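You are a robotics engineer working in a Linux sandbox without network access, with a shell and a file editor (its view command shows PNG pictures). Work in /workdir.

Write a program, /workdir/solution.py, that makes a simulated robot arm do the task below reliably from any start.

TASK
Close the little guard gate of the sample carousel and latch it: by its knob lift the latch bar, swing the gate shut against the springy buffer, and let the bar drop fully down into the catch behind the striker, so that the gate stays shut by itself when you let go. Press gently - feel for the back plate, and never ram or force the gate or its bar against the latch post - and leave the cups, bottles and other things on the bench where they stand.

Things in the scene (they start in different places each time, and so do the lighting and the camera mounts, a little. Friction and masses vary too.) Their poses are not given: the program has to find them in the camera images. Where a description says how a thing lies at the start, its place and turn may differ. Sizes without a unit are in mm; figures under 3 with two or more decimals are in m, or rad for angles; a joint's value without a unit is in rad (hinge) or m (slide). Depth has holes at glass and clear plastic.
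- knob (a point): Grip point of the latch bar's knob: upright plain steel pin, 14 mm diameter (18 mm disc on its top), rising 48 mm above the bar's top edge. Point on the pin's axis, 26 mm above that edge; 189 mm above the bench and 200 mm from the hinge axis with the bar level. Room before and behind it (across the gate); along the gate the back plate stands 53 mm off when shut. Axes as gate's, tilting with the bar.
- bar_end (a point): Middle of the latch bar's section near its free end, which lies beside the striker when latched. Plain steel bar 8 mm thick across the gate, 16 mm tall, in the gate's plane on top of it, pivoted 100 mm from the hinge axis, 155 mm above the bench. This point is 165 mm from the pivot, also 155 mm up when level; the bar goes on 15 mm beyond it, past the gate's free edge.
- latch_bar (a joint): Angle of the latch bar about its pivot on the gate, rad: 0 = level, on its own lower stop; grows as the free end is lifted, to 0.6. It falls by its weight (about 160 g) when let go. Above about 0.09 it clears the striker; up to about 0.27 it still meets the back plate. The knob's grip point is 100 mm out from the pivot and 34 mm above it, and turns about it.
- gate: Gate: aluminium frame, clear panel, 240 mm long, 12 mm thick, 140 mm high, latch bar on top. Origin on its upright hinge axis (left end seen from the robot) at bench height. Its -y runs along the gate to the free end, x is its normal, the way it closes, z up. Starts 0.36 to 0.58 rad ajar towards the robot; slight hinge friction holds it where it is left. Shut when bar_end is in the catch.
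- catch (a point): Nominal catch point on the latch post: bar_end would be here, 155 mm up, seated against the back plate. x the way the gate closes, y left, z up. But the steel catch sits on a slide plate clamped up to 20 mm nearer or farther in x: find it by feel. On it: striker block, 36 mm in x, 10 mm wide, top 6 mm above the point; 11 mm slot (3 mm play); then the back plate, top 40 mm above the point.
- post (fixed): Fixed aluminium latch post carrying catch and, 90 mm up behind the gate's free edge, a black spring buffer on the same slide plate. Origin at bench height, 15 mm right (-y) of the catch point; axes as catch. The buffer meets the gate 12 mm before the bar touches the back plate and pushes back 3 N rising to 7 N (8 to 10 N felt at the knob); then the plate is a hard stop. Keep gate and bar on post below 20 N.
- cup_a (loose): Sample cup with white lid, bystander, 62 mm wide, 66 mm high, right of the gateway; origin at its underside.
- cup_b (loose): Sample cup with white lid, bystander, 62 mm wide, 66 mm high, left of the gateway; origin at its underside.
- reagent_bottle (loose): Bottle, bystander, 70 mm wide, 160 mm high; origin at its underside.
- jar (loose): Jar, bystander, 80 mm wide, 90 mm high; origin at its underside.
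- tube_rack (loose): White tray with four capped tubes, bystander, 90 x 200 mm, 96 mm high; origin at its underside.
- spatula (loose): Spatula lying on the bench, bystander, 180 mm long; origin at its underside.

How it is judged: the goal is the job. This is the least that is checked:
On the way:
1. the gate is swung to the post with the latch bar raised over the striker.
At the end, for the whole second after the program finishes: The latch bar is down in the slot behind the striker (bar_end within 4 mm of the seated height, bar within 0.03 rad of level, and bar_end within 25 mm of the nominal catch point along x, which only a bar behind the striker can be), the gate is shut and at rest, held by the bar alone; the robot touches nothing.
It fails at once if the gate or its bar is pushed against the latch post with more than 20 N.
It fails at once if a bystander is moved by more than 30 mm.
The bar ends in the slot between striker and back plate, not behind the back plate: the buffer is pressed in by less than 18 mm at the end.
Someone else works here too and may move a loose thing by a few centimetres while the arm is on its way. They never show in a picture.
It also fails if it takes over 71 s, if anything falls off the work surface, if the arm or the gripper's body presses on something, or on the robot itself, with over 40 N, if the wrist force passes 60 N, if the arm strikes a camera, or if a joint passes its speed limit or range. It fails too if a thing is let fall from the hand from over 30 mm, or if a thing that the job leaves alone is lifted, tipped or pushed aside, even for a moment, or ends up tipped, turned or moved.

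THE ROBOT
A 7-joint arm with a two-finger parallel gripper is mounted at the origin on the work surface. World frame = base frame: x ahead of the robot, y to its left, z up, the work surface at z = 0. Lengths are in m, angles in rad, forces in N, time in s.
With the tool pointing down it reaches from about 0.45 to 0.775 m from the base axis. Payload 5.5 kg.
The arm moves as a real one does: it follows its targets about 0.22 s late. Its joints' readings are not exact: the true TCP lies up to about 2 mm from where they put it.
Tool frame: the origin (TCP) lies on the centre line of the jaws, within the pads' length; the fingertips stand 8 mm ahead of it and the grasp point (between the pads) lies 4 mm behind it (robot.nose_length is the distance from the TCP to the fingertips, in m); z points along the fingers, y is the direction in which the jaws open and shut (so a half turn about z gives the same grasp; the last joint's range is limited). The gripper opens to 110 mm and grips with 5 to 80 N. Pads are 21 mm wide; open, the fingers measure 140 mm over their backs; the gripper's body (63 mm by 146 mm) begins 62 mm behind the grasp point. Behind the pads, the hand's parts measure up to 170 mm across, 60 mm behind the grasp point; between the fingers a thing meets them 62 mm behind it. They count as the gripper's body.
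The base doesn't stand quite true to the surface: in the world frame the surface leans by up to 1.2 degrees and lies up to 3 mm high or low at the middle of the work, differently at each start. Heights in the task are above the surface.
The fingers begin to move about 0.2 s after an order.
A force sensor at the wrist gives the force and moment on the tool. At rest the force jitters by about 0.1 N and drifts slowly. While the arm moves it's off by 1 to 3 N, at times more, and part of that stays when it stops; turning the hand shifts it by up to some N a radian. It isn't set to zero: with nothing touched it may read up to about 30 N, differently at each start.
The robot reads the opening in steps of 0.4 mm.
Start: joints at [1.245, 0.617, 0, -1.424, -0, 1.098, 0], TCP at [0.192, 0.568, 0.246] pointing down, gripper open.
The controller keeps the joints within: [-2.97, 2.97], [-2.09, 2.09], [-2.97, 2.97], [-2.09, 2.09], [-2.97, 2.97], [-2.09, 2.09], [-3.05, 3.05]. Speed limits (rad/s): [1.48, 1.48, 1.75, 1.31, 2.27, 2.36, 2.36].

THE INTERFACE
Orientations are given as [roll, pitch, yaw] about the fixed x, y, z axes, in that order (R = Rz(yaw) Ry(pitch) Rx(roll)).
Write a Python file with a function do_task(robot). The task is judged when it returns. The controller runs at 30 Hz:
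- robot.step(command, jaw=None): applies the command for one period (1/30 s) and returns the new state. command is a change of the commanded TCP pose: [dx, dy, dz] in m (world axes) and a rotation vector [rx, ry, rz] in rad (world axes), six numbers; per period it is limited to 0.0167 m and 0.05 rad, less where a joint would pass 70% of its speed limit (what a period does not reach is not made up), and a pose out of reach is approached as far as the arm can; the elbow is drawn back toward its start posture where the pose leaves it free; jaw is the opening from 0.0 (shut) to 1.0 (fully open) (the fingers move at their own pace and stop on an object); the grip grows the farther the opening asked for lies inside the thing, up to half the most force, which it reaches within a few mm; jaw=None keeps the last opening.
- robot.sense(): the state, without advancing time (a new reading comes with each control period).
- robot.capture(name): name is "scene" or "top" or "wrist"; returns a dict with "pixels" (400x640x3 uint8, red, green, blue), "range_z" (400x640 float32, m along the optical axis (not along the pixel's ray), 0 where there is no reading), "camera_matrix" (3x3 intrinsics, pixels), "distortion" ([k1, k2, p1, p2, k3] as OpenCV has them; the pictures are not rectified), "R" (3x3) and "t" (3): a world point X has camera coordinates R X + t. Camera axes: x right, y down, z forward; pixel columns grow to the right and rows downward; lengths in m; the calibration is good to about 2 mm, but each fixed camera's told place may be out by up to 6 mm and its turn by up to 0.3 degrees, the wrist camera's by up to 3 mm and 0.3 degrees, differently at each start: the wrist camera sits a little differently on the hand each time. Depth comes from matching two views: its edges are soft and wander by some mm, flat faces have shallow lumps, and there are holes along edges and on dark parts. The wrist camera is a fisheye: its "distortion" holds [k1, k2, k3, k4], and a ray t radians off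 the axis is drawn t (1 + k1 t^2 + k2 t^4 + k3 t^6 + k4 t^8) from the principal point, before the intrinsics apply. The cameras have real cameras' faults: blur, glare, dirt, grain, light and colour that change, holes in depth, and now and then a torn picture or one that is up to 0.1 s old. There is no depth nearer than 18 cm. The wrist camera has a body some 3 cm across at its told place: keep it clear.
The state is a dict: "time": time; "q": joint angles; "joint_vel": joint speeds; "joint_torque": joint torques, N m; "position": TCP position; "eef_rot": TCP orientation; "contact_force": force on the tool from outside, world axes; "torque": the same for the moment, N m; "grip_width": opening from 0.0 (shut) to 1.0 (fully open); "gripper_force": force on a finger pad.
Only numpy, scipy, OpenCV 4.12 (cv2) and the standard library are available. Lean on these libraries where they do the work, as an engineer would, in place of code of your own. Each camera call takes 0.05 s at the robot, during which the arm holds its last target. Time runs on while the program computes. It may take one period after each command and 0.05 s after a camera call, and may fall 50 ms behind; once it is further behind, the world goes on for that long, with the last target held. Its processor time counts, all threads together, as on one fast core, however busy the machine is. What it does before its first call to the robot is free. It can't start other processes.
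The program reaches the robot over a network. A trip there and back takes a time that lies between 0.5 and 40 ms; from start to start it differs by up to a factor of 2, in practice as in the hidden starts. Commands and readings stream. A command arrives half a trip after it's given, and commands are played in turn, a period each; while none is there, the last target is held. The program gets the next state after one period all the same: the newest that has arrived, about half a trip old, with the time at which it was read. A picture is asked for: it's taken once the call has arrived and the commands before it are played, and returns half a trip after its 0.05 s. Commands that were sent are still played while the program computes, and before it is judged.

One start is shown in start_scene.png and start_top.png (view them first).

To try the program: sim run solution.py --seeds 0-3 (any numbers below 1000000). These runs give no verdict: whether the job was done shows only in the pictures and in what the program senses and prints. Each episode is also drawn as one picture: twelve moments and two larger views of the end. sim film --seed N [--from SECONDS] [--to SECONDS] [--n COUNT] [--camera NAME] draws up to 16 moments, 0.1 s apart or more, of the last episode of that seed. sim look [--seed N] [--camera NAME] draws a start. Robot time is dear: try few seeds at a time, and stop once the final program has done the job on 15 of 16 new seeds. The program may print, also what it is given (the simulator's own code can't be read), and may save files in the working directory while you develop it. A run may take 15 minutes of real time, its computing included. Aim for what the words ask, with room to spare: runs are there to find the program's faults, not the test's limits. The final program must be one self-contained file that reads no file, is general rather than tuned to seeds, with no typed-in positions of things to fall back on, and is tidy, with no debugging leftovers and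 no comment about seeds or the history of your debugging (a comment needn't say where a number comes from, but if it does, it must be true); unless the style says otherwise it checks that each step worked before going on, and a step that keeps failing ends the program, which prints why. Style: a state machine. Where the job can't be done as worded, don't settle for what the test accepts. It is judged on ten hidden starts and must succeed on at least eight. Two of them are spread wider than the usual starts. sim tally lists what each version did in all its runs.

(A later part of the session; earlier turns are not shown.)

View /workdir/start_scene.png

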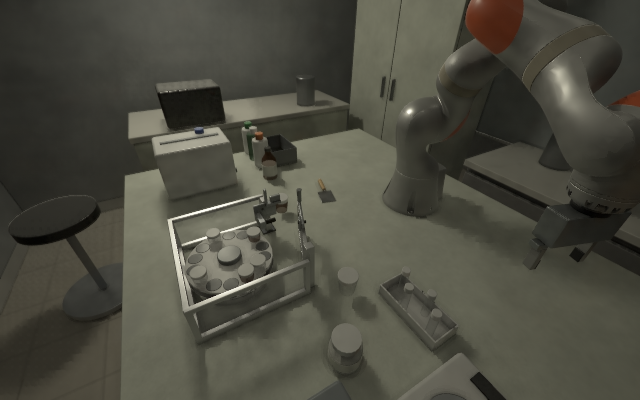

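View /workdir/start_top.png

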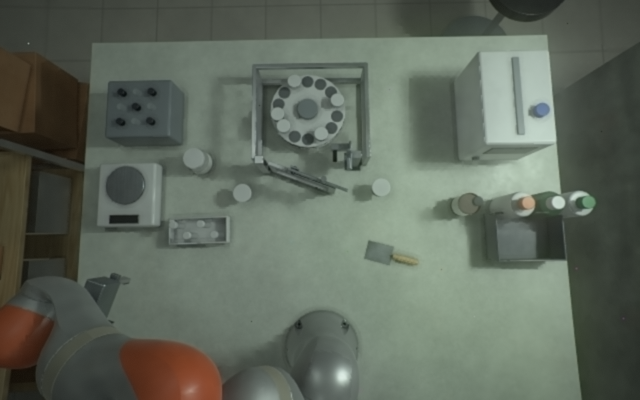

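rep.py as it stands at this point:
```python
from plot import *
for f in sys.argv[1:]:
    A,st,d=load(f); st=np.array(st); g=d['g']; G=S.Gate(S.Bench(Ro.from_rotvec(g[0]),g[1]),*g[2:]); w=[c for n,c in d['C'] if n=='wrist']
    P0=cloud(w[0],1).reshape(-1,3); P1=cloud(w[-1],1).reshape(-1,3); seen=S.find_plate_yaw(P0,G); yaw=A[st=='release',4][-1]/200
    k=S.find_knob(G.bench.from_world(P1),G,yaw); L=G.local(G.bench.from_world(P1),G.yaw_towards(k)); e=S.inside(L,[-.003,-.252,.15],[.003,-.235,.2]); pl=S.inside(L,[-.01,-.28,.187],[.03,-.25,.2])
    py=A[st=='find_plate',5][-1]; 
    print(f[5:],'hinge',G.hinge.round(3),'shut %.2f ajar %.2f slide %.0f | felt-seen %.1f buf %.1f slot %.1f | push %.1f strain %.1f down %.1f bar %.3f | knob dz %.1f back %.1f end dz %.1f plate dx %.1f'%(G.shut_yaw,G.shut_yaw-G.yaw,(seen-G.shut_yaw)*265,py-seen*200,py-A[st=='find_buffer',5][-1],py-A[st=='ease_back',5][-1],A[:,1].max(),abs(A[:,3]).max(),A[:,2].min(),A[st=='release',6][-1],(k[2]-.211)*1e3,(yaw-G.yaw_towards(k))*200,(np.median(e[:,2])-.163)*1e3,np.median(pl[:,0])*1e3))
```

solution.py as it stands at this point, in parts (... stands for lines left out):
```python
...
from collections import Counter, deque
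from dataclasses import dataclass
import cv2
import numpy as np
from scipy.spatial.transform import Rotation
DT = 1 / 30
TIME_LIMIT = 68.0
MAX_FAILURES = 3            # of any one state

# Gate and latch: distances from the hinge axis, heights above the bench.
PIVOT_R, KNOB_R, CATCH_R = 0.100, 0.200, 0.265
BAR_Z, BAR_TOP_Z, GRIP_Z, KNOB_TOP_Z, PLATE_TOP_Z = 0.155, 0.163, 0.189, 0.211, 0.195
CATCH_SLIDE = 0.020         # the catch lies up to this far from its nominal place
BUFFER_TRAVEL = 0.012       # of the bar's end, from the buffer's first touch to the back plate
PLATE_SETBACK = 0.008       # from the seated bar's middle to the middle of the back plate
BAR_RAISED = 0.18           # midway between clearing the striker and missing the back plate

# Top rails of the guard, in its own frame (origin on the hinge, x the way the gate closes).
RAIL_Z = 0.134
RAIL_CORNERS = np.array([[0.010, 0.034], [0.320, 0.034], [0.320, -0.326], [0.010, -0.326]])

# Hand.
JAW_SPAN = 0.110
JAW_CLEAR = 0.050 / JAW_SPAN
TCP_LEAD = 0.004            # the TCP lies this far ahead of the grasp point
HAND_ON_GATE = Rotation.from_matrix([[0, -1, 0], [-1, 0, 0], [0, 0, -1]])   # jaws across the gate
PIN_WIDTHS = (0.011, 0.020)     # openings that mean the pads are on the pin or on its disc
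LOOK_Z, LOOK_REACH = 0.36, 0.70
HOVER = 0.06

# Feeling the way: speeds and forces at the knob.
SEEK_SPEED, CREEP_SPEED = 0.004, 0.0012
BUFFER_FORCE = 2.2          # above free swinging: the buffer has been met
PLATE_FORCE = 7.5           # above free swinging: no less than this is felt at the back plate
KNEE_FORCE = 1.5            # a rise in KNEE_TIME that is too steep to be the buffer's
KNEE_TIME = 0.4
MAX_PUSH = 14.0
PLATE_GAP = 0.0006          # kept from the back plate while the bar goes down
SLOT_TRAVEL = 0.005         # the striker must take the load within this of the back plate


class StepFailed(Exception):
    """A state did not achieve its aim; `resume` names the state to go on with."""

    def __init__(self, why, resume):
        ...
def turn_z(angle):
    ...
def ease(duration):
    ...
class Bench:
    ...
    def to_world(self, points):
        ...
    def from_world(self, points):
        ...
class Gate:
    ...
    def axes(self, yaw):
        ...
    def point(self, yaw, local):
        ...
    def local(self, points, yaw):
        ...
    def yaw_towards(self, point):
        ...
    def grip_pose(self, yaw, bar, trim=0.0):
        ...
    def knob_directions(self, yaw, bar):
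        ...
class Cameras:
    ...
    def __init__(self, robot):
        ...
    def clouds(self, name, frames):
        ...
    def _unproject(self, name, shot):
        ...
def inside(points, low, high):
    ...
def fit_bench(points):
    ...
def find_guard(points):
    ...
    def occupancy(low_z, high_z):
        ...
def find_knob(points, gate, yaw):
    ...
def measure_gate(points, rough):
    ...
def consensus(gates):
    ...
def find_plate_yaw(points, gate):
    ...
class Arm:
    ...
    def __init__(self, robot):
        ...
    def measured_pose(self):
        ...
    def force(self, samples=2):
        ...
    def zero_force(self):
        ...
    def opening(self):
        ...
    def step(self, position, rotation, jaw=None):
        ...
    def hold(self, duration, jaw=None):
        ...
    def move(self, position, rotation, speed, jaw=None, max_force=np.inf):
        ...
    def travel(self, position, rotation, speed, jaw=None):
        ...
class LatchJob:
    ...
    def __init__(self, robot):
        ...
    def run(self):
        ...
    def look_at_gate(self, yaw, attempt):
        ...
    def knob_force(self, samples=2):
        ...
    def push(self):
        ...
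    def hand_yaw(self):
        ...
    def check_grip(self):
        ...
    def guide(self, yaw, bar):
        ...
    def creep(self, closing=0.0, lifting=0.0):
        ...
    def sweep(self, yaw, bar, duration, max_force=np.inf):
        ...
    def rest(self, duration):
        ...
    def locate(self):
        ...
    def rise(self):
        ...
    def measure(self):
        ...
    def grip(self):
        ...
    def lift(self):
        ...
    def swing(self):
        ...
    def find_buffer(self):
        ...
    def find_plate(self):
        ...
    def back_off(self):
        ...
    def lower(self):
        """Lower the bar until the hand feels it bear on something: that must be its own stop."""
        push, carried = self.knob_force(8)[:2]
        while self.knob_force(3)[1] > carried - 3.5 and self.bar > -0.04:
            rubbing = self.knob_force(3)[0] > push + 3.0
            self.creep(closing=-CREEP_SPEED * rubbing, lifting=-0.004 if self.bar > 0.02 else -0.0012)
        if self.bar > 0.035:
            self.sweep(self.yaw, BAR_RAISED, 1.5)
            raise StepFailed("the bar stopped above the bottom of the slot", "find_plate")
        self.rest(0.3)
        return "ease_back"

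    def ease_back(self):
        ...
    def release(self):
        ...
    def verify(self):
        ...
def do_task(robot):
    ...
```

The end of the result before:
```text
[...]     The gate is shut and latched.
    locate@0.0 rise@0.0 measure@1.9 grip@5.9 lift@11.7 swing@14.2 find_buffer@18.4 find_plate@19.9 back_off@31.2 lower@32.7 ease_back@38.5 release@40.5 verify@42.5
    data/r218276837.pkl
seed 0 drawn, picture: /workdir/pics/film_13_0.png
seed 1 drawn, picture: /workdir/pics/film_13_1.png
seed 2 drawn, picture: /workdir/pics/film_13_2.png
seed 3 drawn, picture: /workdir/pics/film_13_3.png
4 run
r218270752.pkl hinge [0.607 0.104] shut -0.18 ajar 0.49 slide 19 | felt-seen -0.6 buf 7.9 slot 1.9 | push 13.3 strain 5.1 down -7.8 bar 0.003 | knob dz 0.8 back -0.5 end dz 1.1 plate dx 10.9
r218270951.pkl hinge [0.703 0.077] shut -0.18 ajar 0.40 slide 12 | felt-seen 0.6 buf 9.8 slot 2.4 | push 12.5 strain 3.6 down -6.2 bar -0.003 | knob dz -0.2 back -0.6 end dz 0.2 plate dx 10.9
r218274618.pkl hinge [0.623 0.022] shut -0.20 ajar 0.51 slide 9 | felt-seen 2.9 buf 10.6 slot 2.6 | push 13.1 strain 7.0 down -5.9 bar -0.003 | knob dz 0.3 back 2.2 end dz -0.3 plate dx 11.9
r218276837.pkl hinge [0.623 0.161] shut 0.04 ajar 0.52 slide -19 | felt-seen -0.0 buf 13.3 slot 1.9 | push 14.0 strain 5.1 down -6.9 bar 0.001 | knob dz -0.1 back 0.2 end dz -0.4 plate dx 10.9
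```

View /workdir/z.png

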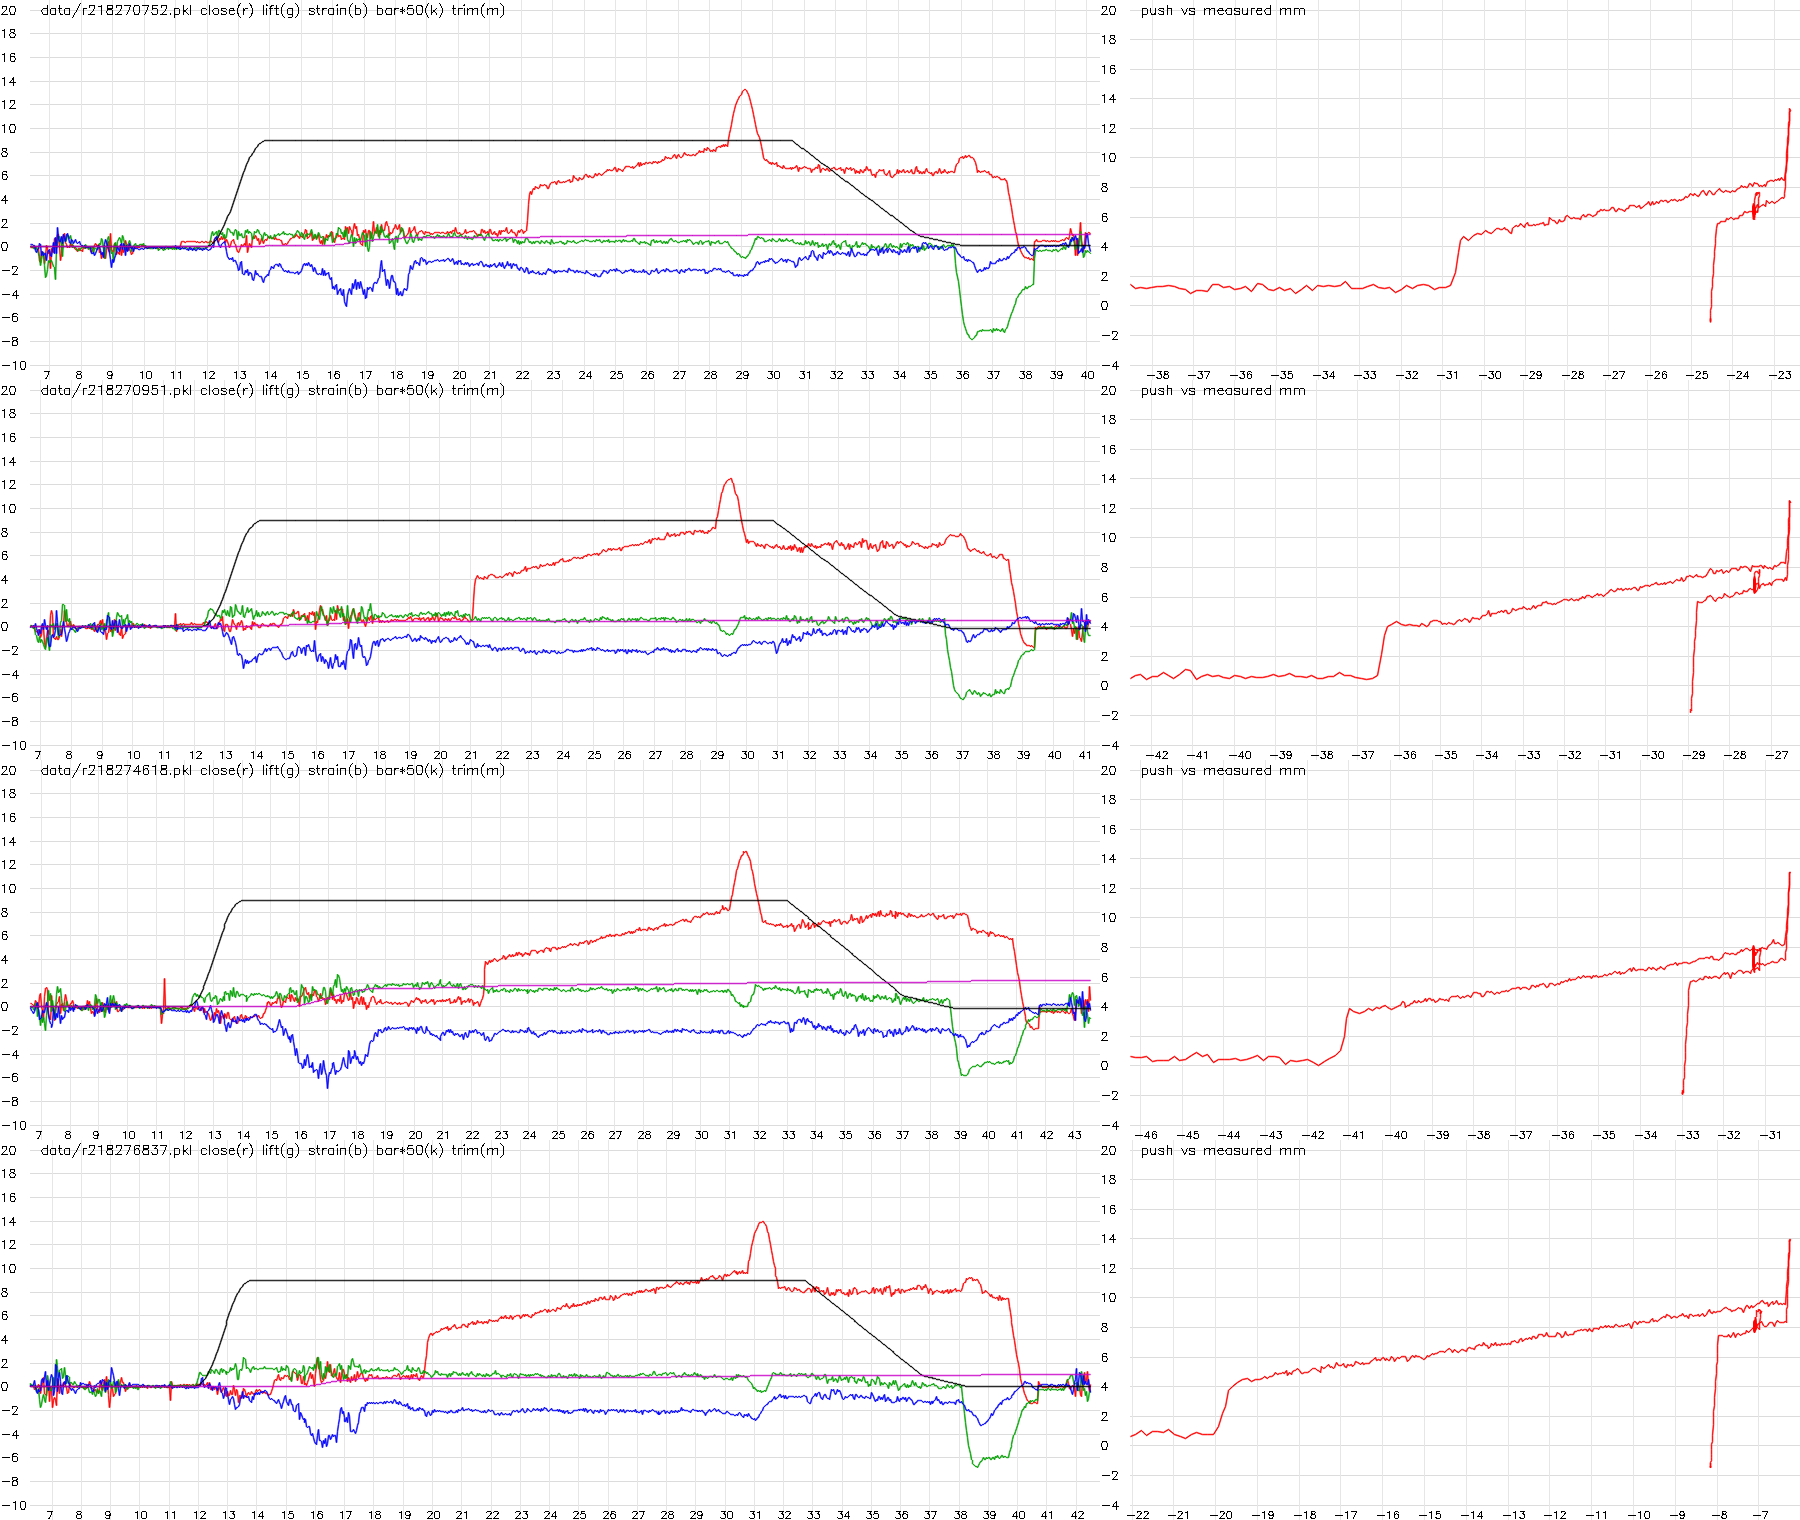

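```bash
cd /workdir; cat > edit.py <<'E'
s=open('solution.py').read()
def rep(a,b):
    global s
    assert s.count(a)==1,a
    s=s.replace(a,b)
rep("BUFFER_TRAVEL = 0.012       # of the bar's end, from the buffer's first touch to the back plate","BUFFER_TRAVEL = 0.018       # most the bar's end moves from the buffer's first touch to the plate")
rep('''        push, carried = self.knob_force(8)[:2]
        while self.knob_force(3)[1] > carried - 3.5 and self.bar > -0.04:
            rubbing = self.knob_force(3)[0] > push + 3.0
            self.creep(closing=-CREEP_SPEED * rubbing, lifting=-0.004 if self.bar > 0.02 else -0.0012)
        if self.bar > 0.035:
            self.sweep(self.yaw, BAR_RAISED, 1.5)
            raise StepFailed("the bar stopped above the bottom of the slot", "find_plate")
''','''        push = self.push()
        recent = deque([self.knob_force(8)[1]], maxlen=round(1.0 / DT))
        while recent[0] - recent[-1] < BEARING_FORCE and self.bar > -BAR_LEVEL:
            rubs_plate = self.push() > push + 3.0
            self.creep(closing=-CREEP_SPEED if rubs_plate else 0.0,
                       lifting=-SEEK_SPEED if self.bar > BAR_LEVEL else -CREEP_SPEED)
            recent.append(self.knob_force(3)[1])
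        stopped = self.bar
        if abs(stopped) >= BAR_LEVEL:
            self.creep(lifting=0.001 / DT)
            self.sweep(self.yaw, BAR_RAISED, 1.5)
            raise StepFailed(f"the bar did not come to its stop (lowered to {stopped:.3f} rad)", "find_plate")
''')
rep('''            self.creep(lifting=0.001 / DT)
''','''            self.guide(self.yaw, self.bar + 0.01)      # unload it at once
''')
rep('''
# Top rails''','''BAR_LEVEL = 0.02            # within this of level the bar counts as down

# Top rails''')
rep('''MAX_PUSH = 14.0
''','''MAX_PUSH = 14.0
BEARING_FORCE = 3.5         # loss of lifting force when the bar comes to bear on something
''')
open('solution.py','w').write(s)
E
python3 edit.py; mv data/r*.pkl old/
cat > inj.txt <<'E'

_g=LatchJob.grip; _b=LatchJob.back_off
def g(self):
    if not self.failures['grip']: self.gate.hinge=self.gate.hinge+turn_z(self.gate.yaw).apply([0,.028,0])[:2]
    try: return _g(self)
    except StepFailed:
        self.gate.hinge=self.gate.hinge-turn_z(self.gate.yaw).apply([0,.028,0])[:2]; raise
def b(self):
    global PLATE_GAP
    PLATE_GAP=.0006 if self.failures['lower'] else .0035
    return _b(self)
LatchJob.grip=g; LatchJob.back_off=b
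E
cat solution.py inj.txt wrap.txt > dev.py; sim run dev.py --seeds 7; python3 rep.py data/r*.pkl; python3 plot.py data/r*.pkl
```

View /workdir/z.png

```text
seed 7: ran (67.71 s, 0.38 s of it while the program computed)
  peaks (forces smoothed over 0.04 s; joint_speed as a share of its limit): {'wrist_N': 14.32, 'joint_speed': 0.39}
  printed:
    'grip' failed: the knob is not in the jaws (opening 0 mm).
    'lower' failed: the bar did not come to its stop (lowered to 0.076 rad).
    The gate is shut and latched.
    locate@0.0 rise@0.0 measure@1.9 grip@5.3 rise@11.2 measure@14.2 grip@15.2 lift@20.9 swing@23.4 find_buffer@28.1 find_plate@31.5 back_off@41.1 lower@45.0 find_plate@49.2 back_off@53.1 lower@54.5 ease_back@60.7 release@63.0 verify@65.0
    data/r218415003.pkl
seed 7 drawn, picture: /workdir/pics/film_14_7.png
1 run
r218415003.pkl hinge [0.632 0.285] shut -0.10 ajar 0.53 slide -5 | felt-seen 1.5 buf 11.2 slot 2.5 | push 13.6 strain 5.7 down -11.8 bar -0.003 | knob dz 0.0 back 0.5 end dz -0.3 plate dx 11.0
```

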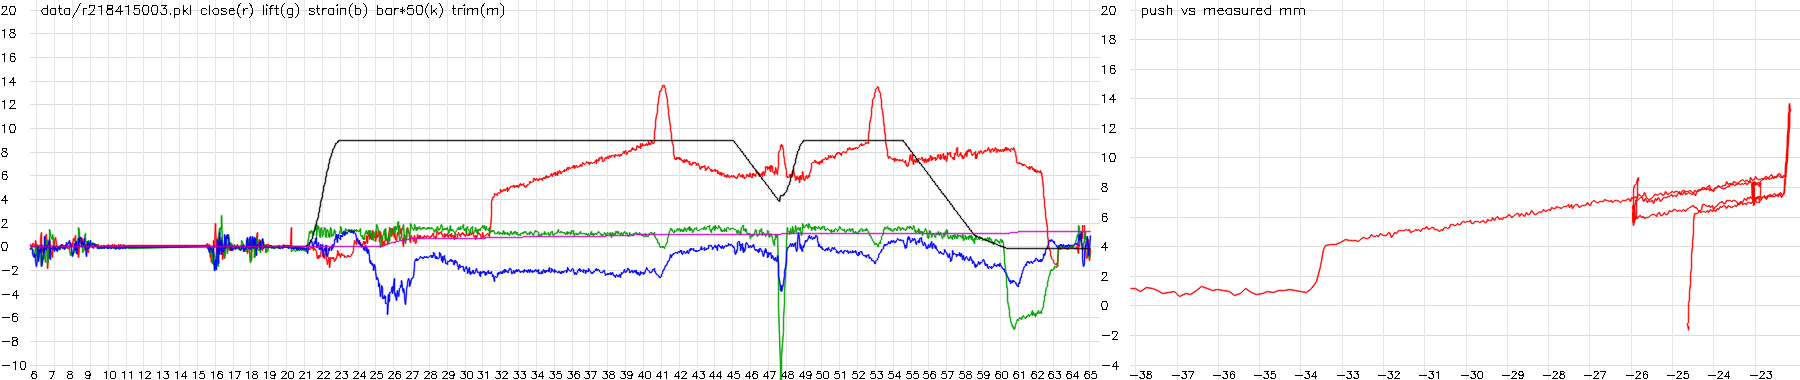

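```bash
cd /workdir; grep -n "DBG\|seed" solution.py; sed -n 1,60p solution.py; awk 'length>120' solution.py; sim run solution.py --seeds 100-107
```

```text
"""Close the carousel's guard gate and latch it.

A state machine: find the guard from above, measure the gate with the wrist camera, grip the
knob, lift the bar, swing the gate, feel for the buffer and the back plate, lower the bar into
the slot, ease the gate back on to the striker, let go, and look whether it stays latched.
Lengths are in m, angles in rad, forces in N.
"""
from collections import Counter, deque
from dataclasses import dataclass

import cv2
import numpy as np
from scipy.spatial.transform import Rotation

DT = 1 / 30
TIME_LIMIT = 68.0
MAX_FAILURES = 3            # of any one state

# Gate and latch: distances from the hinge axis, heights above the bench.
PIVOT_R, KNOB_R, CATCH_R = 0.100, 0.200, 0.265
BAR_Z, BAR_TOP_Z, GRIP_Z, KNOB_TOP_Z, PLATE_TOP_Z = 0.155, 0.163, 0.189, 0.211, 0.195
CATCH_SLIDE = 0.020         # the catch lies up to this far from its nominal place
BUFFER_TRAVEL = 0.018       # most the bar's end moves from the buffer's first touch to the plate
PLATE_SETBACK = 0.008       # from the seated bar's middle to the middle of the back plate
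BAR_RAISED = 0.18           # midway between clearing the striker and missing the back plate
BAR_LEVEL = 0.02            # within this of level the bar counts as down

# Top rails of the guard, in its own frame (origin on the hinge, x the way the gate closes).
RAIL_Z = 0.134
RAIL_CORNERS = np.array([[0.010, 0.034], [0.320, 0.034], [0.320, -0.326], [0.010, -0.326]])

# Hand.
JAW_SPAN = 0.110
JAW_CLEAR = 0.050 / JAW_SPAN
TCP_LEAD = 0.004            # the TCP lies this far ahead of the grasp point
HAND_ON_GATE = Rotation.from_matrix([[0, -1, 0], [-1, 0, 0], [0, 0, -1]])   # jaws across the gate
PIN_WIDTHS = (0.011, 0.020)     # openings that mean the pads are on the pin or on its disc
LOOK_Z, LOOK_REACH = 0.36, 0.70
HOVER = 0.06

# Feeling the way: speeds and forces at the knob.
SEEK_SPEED, CREEP_SPEED = 0.004, 0.0012
BUFFER_FORCE = 2.2          # above free swinging: the buffer has been met
PLATE_FORCE = 7.5           # above free swinging: no less than this is felt at the back plate
KNEE_FORCE = 1.5            # a rise in KNEE_TIME that is too steep to be the buffer's
KNEE_TIME = 0.4
MAX_PUSH = 14.0
BEARING_FORCE = 3.5         # loss of lifting force when the bar comes to bear on something
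PLATE_GAP = 0.0006          # kept from the back plate while the bar goes down
SLOT_TRAVEL = 0.005         # the striker must take the load within this of the back plate


class StepFailed(Exception):
    """A state did not achieve its aim; `resume` names the state to go on with."""

    def __init__(self, why, resume):
        super().__init__(why)
        self.resume = resume


seed 100: ran (45.74 s, 0.38 s of it while the program computed)
  peaks (forces smoothed over 0.04 s; joint_speed as a share of its limit): {'wrist_N': 13.44, 'joint_speed': 0.38}
  printed:
    The gate is shut and latched.
seed 101: ran (46.88 s, 0.24 s of it while the program computed)
  peaks (forces smoothed over 0.04 s; joint_speed as a share of its limit): {'wrist_N': 13.48, 'joint_speed': 0.41}
  printed:
    The gate is shut and latched.
seed 102: ran (46.23 s, 0.18 s of it while the program computed)
  peaks (forces smoothed over 0.04 s; joint_speed as a share of its limit): {'wrist_N': 14.09, 'joint_speed': 0.4}
  printed:
    The gate is shut and latched.
seed 103: ran (45.04 s, 0.17 s of it while the program computed)
  peaks (forces smoothed over 0.04 s; joint_speed as a share of its limit): {'wrist_N': 12.86, 'joint_speed': 0.41}
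  printed:
    The gate is shut and latched.
seed 104: ran (45.31 s, 0.24 s of it while the program computed)
  peaks (forces smoothed over 0.04 s; joint_speed as a share of its limit): {'wrist_N': 13.29, 'joint_speed': 0.42}
  printed:
    The gate is shut and latched.
seed 105: ran (45.18 s, 0.19 s of it while the program computed)
  peaks (forces smoothed over 0.04 s; joint_speed as a share of its limit): {'wrist_N': 13.88, 'joint_speed': 0.41}
  printed:
    The gate is shut and latched.
seed 106: ran (45.33 s, 0.39 s of it while the program computed)
  peaks (forces smoothed over 0.04 s; joint_speed as a share of its limit): {'wrist_N': 13.98, 'joint_speed': 0.43}
  printed:
    The gate is shut and latched.
seed 107: ran (43.68 s, 0.2 s of it while the program computed)
  peaks (forces smoothed over 0.04 s; joint_speed as a share of its limit): {'wrist_N': 13.0, 'joint_speed': 0.42}
  printed:
    The gate is shut and latched.
seed 100 drawn, picture: /workdir/pics/film_22_100.png
seed 101 drawn, picture: /workdir/pics/film_22_101.png
seed 102 drawn, picture: /workdir/pics/film_22_102.png
seed 103 drawn, picture: /workdir/pics/film_22_103.png
seed 104 drawn, picture: /workdir/pics/film_22_104.png
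seed 105 drawn, picture: /workdir/pics/film_22_105.png
seed 106 drawn, picture: /workdir/pics/film_22_106.png
seed 107 drawn, picture: /workdir/pics/film_22_107.png
8 run
```

```bash
cd /workdir; sim run solution.py --seeds 108-115 | grep -v drawn; sim tally solution.py; python3 -c "
import cv2,glob,numpy as np
e=[];s=[]
for n in range(100,116):
    a=cv2.imread(glob.glob('pics/film_*_%d.png'%n)[0]); e.append(cv2.resize(a[795:945,230:400],None,fx=2.6,fy=2.6,interpolation=cv2.INTER_CUBIC)); s.append(np.hstack([a[:225,:300],a[450:675,900:]])[:, :])
f=lambda L,k:np.vstack([np.hstack(L[i:i+k]) for i in range(0,16,k)])
e=[np.uint8(np.clip(x*(130/x.mean()),0,255)) for x in e]; s=[np.uint8(np.clip(x*(110/x.mean()),0,255)) for x in s]
cv2.imwrite('z.png',f(e,4)); cv2.imwrite('w.png',f(s,4)[:, :])"
```

View /workdir/z.png

View /workdir/w.png

```text
seed 108: ran (45.41 s, 0.34 s of it while the program computed)
  peaks (forces smoothed over 0.04 s; joint_speed as a share of its limit): {'wrist_N': 12.74, 'joint_speed': 0.4}
  printed:
    The gate is shut and latched.
seed 109: ran (42.71 s, 0.22 s of it while the program computed)
  peaks (forces smoothed over 0.04 s; joint_speed as a share of its limit): {'wrist_N': 12.76, 'joint_speed': 0.39}
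  printed:
    The gate is shut and latched.
seed 110: ran (44.59 s, 0.28 s of it while the program computed)
  peaks (forces smoothed over 0.04 s; joint_speed as a share of its limit): {'wrist_N': 13.25, 'joint_speed': 0.4}
  printed:
    The gate is shut and latched.
seed 111: ran (45.05 s, 0.21 s of it while the program computed)
  peaks (forces smoothed over 0.04 s; joint_speed as a share of its limit): {'wrist_N': 13.52, 'joint_speed': 0.4}
  printed:
    The gate is shut and latched.
seed 112: ran (43.7 s, 0.21 s of it while the program computed)
  peaks (forces smoothed over 0.04 s; joint_speed as a share of its limit): {'wrist_N': 13.83, 'joint_speed': 0.41}
  printed:
    The gate is shut and latched.
seed 113: ran (44.14 s, 0.19 s of it while the program computed)
  peaks (forces smoothed over 0.04 s; joint_speed as a share of its limit): {'wrist_N': 13.24, 'joint_speed': 0.43}
  printed:
    The gate is shut and latched.
seed 114: ran (47.23 s, 0.28 s of it while the program computed)
  peaks (forces smoothed over 0.04 s; joint_speed as a share of its limit): {'wrist_N': 14.21, 'joint_speed': 0.42}
  printed:
    The gate is shut and latched.
seed 115: ran (44.47 s, 0.31 s of it while the program computed)
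  peaks (forces smoothed over 0.04 s; joint_speed as a share of its limit): {'wrist_N': 13.83, 'joint_speed': 0.41}
  printed:
    The gate is shut and latched.
8 run
version 1, cap.py: 4 runs, on seeds 0-3; peak wrist force 0 N, highest fall 0 mm, largest shift of a thing to be left alone 0 mm
version 2, cap.py: 3 runs, on seeds 4-6; peak wrist force 1 N, highest fall 0 mm, largest shift of a thing to be left alone 0 mm
version 3, dev.py: 2 runs, on seeds 4-5; peak wrist force 17 N, highest fall 0 mm, largest shift of a thing to be left alone 0 mm
version 4, dev.py: 4 runs, on seeds 0-3; peak wrist force 14 N, highest fall 0 mm, largest shift of a thing to be left alone 0 mm
version 5, dev.py: 1 runs, on seeds 7; peak wrist force 14 N, highest fall 0 mm, largest shift of a thing to be left alone 0 mm
version 6, solution.py as it stands: 16 runs, on seeds 100-115; peak wrist force 14 N, highest fall 0 mm, largest shift of a thing to be left alone 0 mm
```

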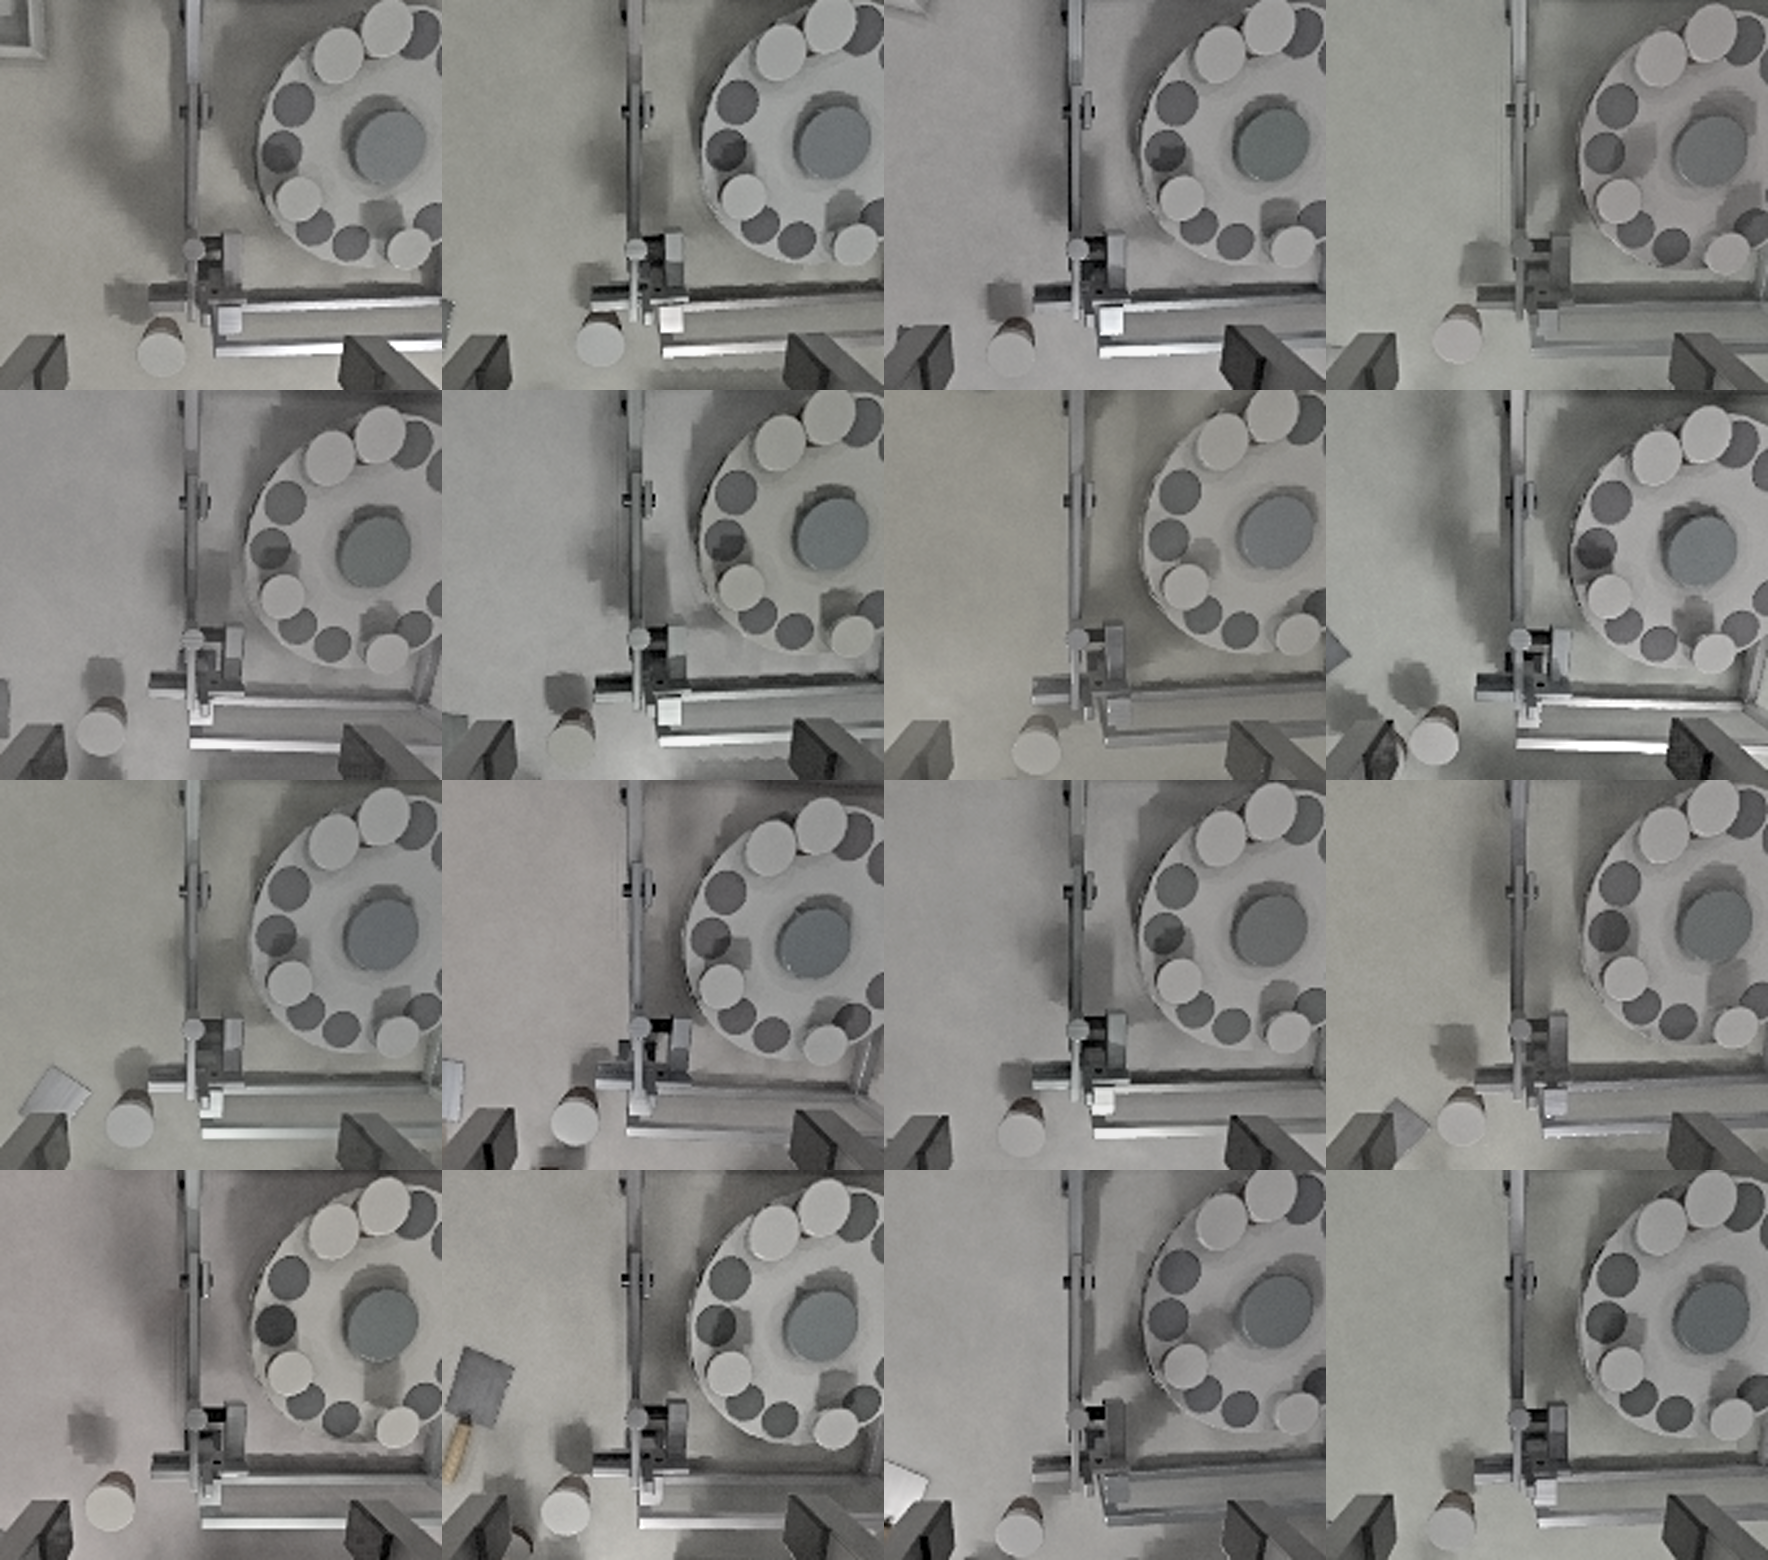

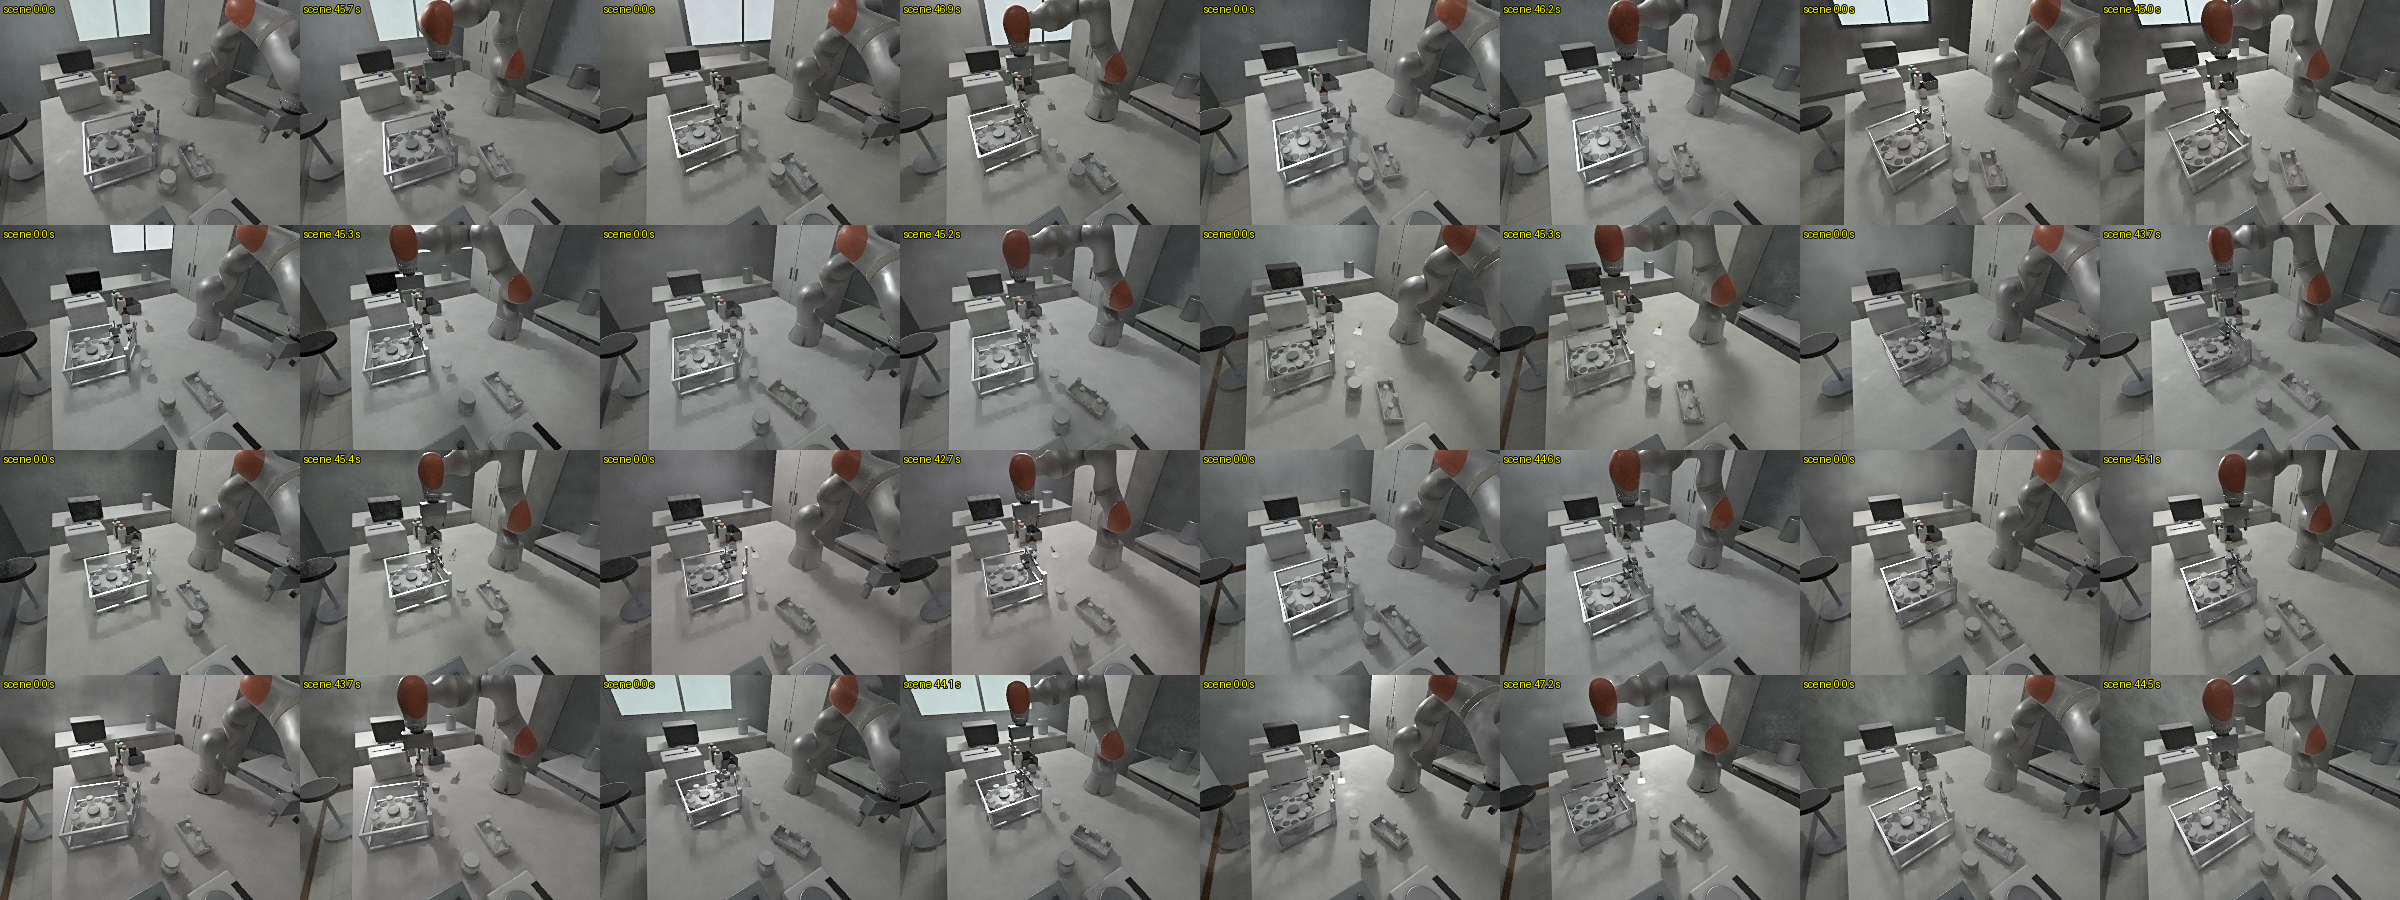

